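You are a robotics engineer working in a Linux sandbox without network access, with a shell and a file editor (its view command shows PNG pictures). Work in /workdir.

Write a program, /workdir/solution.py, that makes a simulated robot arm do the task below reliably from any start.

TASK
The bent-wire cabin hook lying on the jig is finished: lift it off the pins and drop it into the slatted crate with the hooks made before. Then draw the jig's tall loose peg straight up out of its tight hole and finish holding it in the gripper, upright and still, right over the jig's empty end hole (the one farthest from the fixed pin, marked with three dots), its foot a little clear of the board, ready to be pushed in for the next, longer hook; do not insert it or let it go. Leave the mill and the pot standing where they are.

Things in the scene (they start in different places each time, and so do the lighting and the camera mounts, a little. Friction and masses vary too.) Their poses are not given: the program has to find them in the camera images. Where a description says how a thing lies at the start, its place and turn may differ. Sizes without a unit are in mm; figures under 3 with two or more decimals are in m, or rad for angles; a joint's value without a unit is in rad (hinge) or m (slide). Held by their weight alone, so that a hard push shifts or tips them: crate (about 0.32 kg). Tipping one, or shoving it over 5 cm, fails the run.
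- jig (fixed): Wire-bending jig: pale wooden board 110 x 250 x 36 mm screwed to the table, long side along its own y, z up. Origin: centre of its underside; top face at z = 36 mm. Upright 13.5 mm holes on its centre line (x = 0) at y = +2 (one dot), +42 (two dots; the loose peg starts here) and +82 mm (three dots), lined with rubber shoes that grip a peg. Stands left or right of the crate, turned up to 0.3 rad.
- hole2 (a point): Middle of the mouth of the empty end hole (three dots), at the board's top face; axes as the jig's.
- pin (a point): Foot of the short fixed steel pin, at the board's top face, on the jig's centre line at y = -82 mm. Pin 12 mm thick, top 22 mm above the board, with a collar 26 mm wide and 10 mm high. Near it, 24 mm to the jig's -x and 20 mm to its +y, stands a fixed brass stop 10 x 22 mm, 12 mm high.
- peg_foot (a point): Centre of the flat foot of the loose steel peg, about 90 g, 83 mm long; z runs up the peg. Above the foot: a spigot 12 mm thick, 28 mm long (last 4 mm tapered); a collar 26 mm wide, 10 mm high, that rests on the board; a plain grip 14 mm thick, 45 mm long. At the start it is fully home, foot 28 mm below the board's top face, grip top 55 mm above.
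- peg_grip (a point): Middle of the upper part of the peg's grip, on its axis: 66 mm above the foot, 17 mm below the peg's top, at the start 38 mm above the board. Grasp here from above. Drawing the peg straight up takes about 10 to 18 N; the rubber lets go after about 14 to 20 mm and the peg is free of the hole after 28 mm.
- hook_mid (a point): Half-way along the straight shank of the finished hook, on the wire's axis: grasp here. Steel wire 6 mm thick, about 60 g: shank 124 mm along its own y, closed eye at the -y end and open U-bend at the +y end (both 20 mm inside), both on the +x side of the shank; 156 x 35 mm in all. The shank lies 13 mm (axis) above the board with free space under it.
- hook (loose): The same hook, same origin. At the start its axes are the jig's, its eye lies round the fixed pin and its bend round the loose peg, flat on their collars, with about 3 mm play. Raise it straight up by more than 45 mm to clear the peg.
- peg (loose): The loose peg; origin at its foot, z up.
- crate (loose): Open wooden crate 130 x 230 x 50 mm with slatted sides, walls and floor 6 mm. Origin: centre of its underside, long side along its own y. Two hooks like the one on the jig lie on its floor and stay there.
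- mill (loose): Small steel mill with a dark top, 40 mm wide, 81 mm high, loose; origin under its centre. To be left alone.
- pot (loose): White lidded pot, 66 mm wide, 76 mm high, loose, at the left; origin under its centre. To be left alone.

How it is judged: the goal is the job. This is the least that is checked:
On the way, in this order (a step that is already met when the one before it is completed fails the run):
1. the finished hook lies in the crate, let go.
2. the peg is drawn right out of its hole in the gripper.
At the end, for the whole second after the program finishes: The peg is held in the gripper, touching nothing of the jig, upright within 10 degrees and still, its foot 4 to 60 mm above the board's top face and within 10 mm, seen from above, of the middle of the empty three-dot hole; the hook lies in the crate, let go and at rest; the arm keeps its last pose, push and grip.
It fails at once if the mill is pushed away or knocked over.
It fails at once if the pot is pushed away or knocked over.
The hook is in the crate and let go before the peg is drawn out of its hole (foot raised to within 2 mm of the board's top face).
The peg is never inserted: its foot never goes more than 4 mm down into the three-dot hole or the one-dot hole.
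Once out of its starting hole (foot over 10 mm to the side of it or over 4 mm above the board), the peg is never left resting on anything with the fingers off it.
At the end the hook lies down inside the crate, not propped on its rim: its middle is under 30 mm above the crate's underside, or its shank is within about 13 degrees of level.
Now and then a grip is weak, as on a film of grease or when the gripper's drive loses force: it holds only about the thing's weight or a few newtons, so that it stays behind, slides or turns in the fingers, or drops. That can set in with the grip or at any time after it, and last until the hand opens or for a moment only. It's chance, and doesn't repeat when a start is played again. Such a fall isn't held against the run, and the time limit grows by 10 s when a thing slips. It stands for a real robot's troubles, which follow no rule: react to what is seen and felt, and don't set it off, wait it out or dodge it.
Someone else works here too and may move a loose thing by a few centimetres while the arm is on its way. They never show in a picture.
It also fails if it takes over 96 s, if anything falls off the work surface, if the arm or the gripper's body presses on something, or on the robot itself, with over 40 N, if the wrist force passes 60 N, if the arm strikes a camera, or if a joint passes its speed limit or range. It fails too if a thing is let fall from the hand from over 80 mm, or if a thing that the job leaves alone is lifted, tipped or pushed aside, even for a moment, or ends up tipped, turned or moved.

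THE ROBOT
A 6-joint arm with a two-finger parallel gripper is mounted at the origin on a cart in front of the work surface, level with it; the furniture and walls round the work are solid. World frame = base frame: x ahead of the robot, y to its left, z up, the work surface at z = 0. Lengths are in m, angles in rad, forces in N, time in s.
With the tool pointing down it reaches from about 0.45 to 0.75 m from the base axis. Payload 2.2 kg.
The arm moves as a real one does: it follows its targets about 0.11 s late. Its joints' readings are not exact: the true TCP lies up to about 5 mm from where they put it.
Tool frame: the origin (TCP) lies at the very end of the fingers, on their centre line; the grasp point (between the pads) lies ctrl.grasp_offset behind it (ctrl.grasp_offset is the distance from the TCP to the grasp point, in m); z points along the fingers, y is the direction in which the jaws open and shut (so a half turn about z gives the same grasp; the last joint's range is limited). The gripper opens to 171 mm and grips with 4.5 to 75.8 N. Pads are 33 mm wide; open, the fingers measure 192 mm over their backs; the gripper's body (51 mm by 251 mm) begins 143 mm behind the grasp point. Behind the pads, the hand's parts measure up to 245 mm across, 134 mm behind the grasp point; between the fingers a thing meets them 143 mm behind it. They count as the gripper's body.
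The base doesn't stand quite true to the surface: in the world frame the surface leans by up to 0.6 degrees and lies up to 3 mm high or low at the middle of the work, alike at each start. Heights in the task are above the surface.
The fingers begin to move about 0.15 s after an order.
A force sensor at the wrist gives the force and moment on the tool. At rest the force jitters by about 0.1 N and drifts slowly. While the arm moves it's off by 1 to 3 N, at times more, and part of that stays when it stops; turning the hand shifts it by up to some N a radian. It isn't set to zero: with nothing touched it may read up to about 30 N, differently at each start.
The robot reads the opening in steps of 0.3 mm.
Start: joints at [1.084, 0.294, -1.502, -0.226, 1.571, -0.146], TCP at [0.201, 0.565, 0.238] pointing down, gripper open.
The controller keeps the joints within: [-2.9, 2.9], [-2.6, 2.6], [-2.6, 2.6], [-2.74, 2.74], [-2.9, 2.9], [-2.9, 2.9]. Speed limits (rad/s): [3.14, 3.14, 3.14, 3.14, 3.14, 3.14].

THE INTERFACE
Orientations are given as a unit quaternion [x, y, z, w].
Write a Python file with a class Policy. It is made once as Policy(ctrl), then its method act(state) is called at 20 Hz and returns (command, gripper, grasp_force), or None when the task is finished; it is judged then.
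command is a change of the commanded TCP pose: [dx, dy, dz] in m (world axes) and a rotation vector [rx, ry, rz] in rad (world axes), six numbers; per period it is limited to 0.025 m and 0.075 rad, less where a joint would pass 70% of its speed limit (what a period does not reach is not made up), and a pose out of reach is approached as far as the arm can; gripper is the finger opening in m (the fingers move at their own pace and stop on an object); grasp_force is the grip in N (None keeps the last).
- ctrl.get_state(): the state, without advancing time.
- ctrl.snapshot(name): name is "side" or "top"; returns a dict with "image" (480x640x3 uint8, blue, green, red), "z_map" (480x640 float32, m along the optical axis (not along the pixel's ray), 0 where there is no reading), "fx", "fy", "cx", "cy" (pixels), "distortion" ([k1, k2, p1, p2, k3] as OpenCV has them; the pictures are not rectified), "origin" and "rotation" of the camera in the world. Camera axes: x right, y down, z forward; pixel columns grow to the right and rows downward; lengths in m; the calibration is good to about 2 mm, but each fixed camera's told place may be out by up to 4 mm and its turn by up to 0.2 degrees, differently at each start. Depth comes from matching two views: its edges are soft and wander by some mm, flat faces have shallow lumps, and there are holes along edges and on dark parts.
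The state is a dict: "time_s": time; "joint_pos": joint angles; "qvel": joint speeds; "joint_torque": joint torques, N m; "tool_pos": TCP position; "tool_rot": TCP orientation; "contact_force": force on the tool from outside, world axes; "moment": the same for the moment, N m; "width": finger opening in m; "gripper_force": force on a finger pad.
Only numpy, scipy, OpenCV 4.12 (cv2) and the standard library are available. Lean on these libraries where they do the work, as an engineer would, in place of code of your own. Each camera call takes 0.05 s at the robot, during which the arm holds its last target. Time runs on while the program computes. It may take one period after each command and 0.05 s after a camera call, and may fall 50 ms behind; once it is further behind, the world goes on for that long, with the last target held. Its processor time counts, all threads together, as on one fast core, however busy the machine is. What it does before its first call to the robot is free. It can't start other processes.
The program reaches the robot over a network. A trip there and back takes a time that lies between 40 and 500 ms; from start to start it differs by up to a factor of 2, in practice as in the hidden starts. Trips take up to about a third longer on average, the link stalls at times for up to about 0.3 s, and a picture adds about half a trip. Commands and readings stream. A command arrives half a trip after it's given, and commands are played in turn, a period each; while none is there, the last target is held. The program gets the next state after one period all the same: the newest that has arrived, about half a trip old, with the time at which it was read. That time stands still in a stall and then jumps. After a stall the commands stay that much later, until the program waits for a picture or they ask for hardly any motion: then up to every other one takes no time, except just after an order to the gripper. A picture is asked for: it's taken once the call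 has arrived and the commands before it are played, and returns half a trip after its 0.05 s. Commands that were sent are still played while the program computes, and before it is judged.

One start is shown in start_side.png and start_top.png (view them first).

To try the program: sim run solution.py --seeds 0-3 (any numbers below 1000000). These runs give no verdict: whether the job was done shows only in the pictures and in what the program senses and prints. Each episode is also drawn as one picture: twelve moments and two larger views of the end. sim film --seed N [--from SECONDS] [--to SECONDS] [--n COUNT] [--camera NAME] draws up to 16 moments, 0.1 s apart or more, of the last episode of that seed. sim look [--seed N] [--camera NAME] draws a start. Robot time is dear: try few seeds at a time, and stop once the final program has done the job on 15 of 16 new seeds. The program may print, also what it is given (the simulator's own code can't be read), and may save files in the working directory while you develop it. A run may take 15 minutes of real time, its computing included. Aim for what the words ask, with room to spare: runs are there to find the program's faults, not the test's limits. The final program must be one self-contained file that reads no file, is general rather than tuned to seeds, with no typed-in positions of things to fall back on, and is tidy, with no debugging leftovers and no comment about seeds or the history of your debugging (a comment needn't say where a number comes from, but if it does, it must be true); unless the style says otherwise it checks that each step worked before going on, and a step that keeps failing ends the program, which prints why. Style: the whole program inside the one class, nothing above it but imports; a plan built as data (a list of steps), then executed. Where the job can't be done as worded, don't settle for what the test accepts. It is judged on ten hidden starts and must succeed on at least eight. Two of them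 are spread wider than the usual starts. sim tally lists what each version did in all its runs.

```bash
cd /workdir; ls -la; sim --help; nproc; python3 -V
```

View /workdir/start_side.png

View /workdir/start_top.png

```text
total 652
drwxr-xr-x  3 agent agent   4096 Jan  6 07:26 .
drwxr-xr-x 23 root  root    4096 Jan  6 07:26 ..
drwxr-xr-x  2 agent agent   4096 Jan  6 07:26 pics
-rw-r--r--  1 agent agent 370331 Jan  1  1970 start_side.png
-rw-r--r--  1 agent agent 279296 Jan  1  1970 start_top.png
usage: sim [-h] {run,look,film,tally} ...

positional arguments:
  {run,look,film,tally}

options:
  -h, --help            show this help message and exit
4
Python 3.13.15
```

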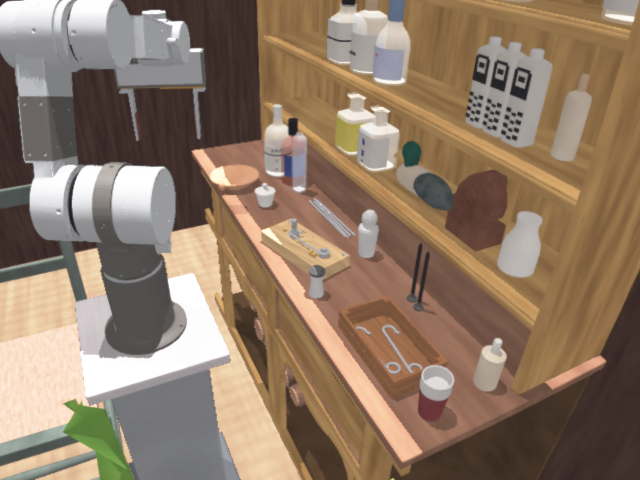

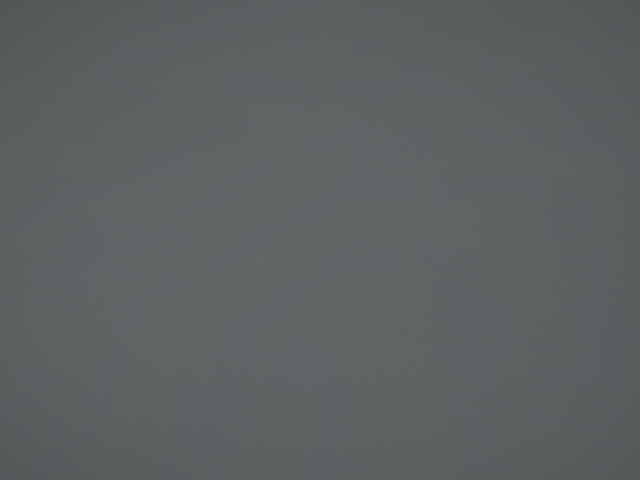

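```bash
cd /workdir; for c in run look film tally; do sim $c --help; done; ls pics; sim look --seed 1; sim look --seed 2 --camera top; python3 -c "import cv2,scipy,matplotlib"
```

```text
usage: sim run [-h] [--seeds SEEDS] [--film] program

positional arguments:
  program

options:
  -h, --help     show this help message and exit
  --seeds SEEDS
  --film
usage: sim look [-h] [--seed SEED] [--camera CAMERA]

options:
  -h, --help       show this help message and exit
  --seed SEED
  --camera CAMERA
usage: sim film [-h] [--seed SEED] [--from START] [--to STOP] [--n N]
                [--camera CAMERA]

options:
  -h, --help       show this help message and exit
  --seed SEED
  --from START
  --to STOP
  --n N
  --camera CAMERA
usage: sim tally [-h] [program]

positional arguments:
  program

options:
  -h, --help  show this help message and exit
picture: /workdir/pics/look_1.png
picture: /workdir/pics/look_2.png
Traceback (most recent call last):
  File "<string>", line 1, in <module>
    import cv2,scipy,matplotlib
ModuleNotFoundError: No module named 'matplotlib'
```

View /workdir/pics/look_1.png

View /workdir/pics/look_2.png

```bash
cd /workdir; mkdir -p d; cat > probe.py <<'E'
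import numpy as np, pickle, time
class Policy:
    def __init__(s, ctrl):
        s.c=ctrl
        print([a for a in dir(ctrl) if not a.startswith('_')], ctrl.grasp_offset)
    def act(s, st):
        print(st)
        d={}
        for n in ('side','top'):
            d[n]=s.c.snapshot(n)
            print(n,{k:v for k,v in d[n].items() if k not in('image','z_map')}, s.c.get_state()['time_s'])
            z=d[n]['z_map']; print((z>0).mean(), np.percentile(z,[5,50,95]))
        d['st']=st
        pickle.dump(d,open('d/p%d.pkl'%(time.time()*1000),'wb'))
        return None
E
sim run probe.py --seeds 0-1; ls d
```

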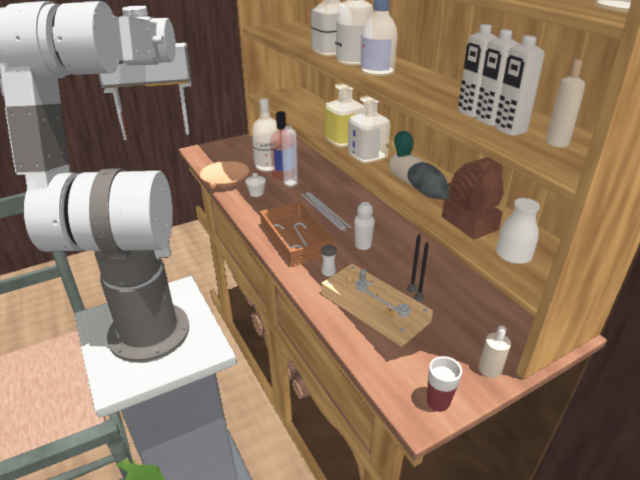

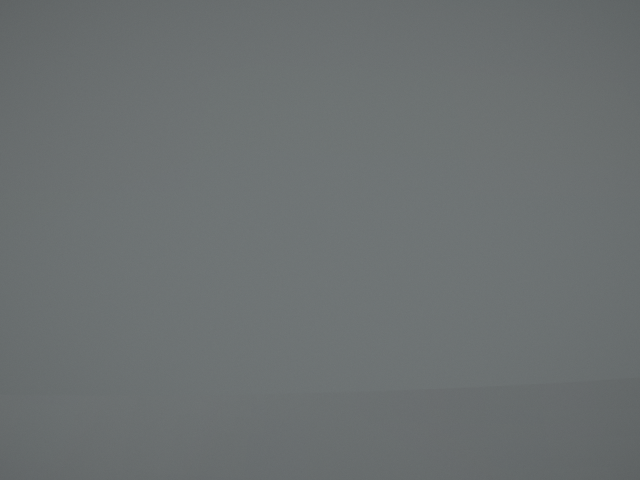

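```text
seed 0: ran (2.18 s)
  peaks (forces smoothed over 0.04 s; joint_speed as a share of its limit): {'wrist_N': 0.1, 'joint_speed': 0.0}
  printed:
    ['MotionError', 'get_state', 'grasp_offset', 'snapshot'] 0.0115
    {'time_s': 0.0, 'joint_pos': array([ 1.08357634,  0.29433483, -1.50239595, -0.22035703,  1.57090669,
           -0.14631446]), 'qvel': array([-0.00234699, -0.00045547, -0.00012461, -0.0007088 , -0.00320133,
           -0.00022731]), 'joint_torque': array([ 2.27136159e-01, -4.66282677e+01,  3.03074777e+01, -6.32688580e+00,
           -3.63005123e-02,  7.70570181e-03]), 'tool_pos': array([0.19977294, 0.56392188, 0.2372092 ]), 'tool_rot': array([ 0.81680186,  0.57691156, -0.00251297,  0.00121033]), 'contact_force': array([  7.20405278,  14.01212254, -23.48088948]), 'moment': array([ 0.35776231, -0.43404327, -0.14871042]), 'gripper_force': 0.0, 'width': 0.17143299999999997}
    side {'fx': 493.4446301209373, 'fy': 493.4446301209373, 'cx': 316.7390771192092, 'cy': 238.5782494689058, 'distortion': array([-0.08758347,  0.        ,  0.        ,  0.        ,  0.        ]), 'origin': array([-0.0634579 , -0.89539264,  0.77343638]), 'rotation': array([ 0.84540177, -0.22980125,  0.1171499 , -0.46772122])} 0.2667
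    0.9403125 [0.         1.15304762 2.51672033]
    top {'fx': 575.8014601519532, 'fy': 575.8014601519532, 'cx': 326.9035897018965, 'cy': 237.54515283861542, 'distortion': array([-0.12634396,  0.        ,  0.        ,  0.        ,  0.        ]), 'origin': array([-0.51139108,  0.04220941,  1.32112954]), 'rotation': array([ 0.68386468, -0.64930017,  0.22878007, -0.24165691])} 0.7417
    0.9960546875 [0.0957371  0.12657004 0.18691819]
seed 1: ran (2.15 s)
  peaks (forces smoothed over 0.04 s; joint_speed as a share of its limit): {'wrist_N': 0.1, 'joint_speed': 0.0}
  printed:
    ['MotionError', 'get_state', 'grasp_offset', 'snapshot'] 0.0115
    {'time_s': 0.0, 'joint_pos': array([ 1.08358324,  0.29434114, -1.50240557, -0.22036389,  1.57090864,
           -0.14629623]), 'qvel': array([-3.22230654e-03,  1.61568584e-04,  6.20811021e-05, -2.34673916e-04,
           -7.65600198e-04,  8.77139409e-04]), 'joint_torque': array([ 2.31290944e-01, -4.66533917e+01,  3.03169604e+01, -6.32404048e+00,
           -1.51286540e-02,  1.78837881e-02]), 'tool_pos': array([0.19976757, 0.56392177, 0.23720217]), 'tool_rot': array([ 0.81680512,  0.57690692, -0.00251744,  0.00121154]), 'contact_force': array([  2.13248023, -13.23985728,  -6.05167283]), 'moment': array([-0.14659236,  0.05130117, -0.15630903]), 'gripper_force': 0.0, 'width': 0.17143299999999997}
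    side {'fx': 493.4446301209373, 'fy': 493.4446301209373, 'cx': 316.7390771192092, 'cy': 238.5782494689058, 'distortion': array([-0.08758347,  0.        ,  0.        ,  0.        ,  0.        ]), 'origin': array([-0.0460488 , -0.89031053,  0.79651389]), 'rotation': array([ 0.85533425, -0.22314986,  0.11457933, -0.45329796])} 0.3083
    0.9421158854166667 [0.         1.15744382 2.52246405]
    top {'fx': 575.8014601519532, 'fy': 575.8014601519532, 'cx': 326.9035897018965, 'cy': 237.54515283861542, 'distortion': array([-0.12634396,  0.        ,  0.        ,  0.        ,  0.        ]), 'origin': array([-0.50912641,  0.03077873,  1.31818695]), 'rotation': array([ 0.67463046, -0.66295393,  0.22026969, -0.2384263 ])} 0.675
    0.9959700520833333 [0.09528846 0.12541968 0.18245898]
2 run
p1799220463608.pkl
p1799220468040.pkl
```

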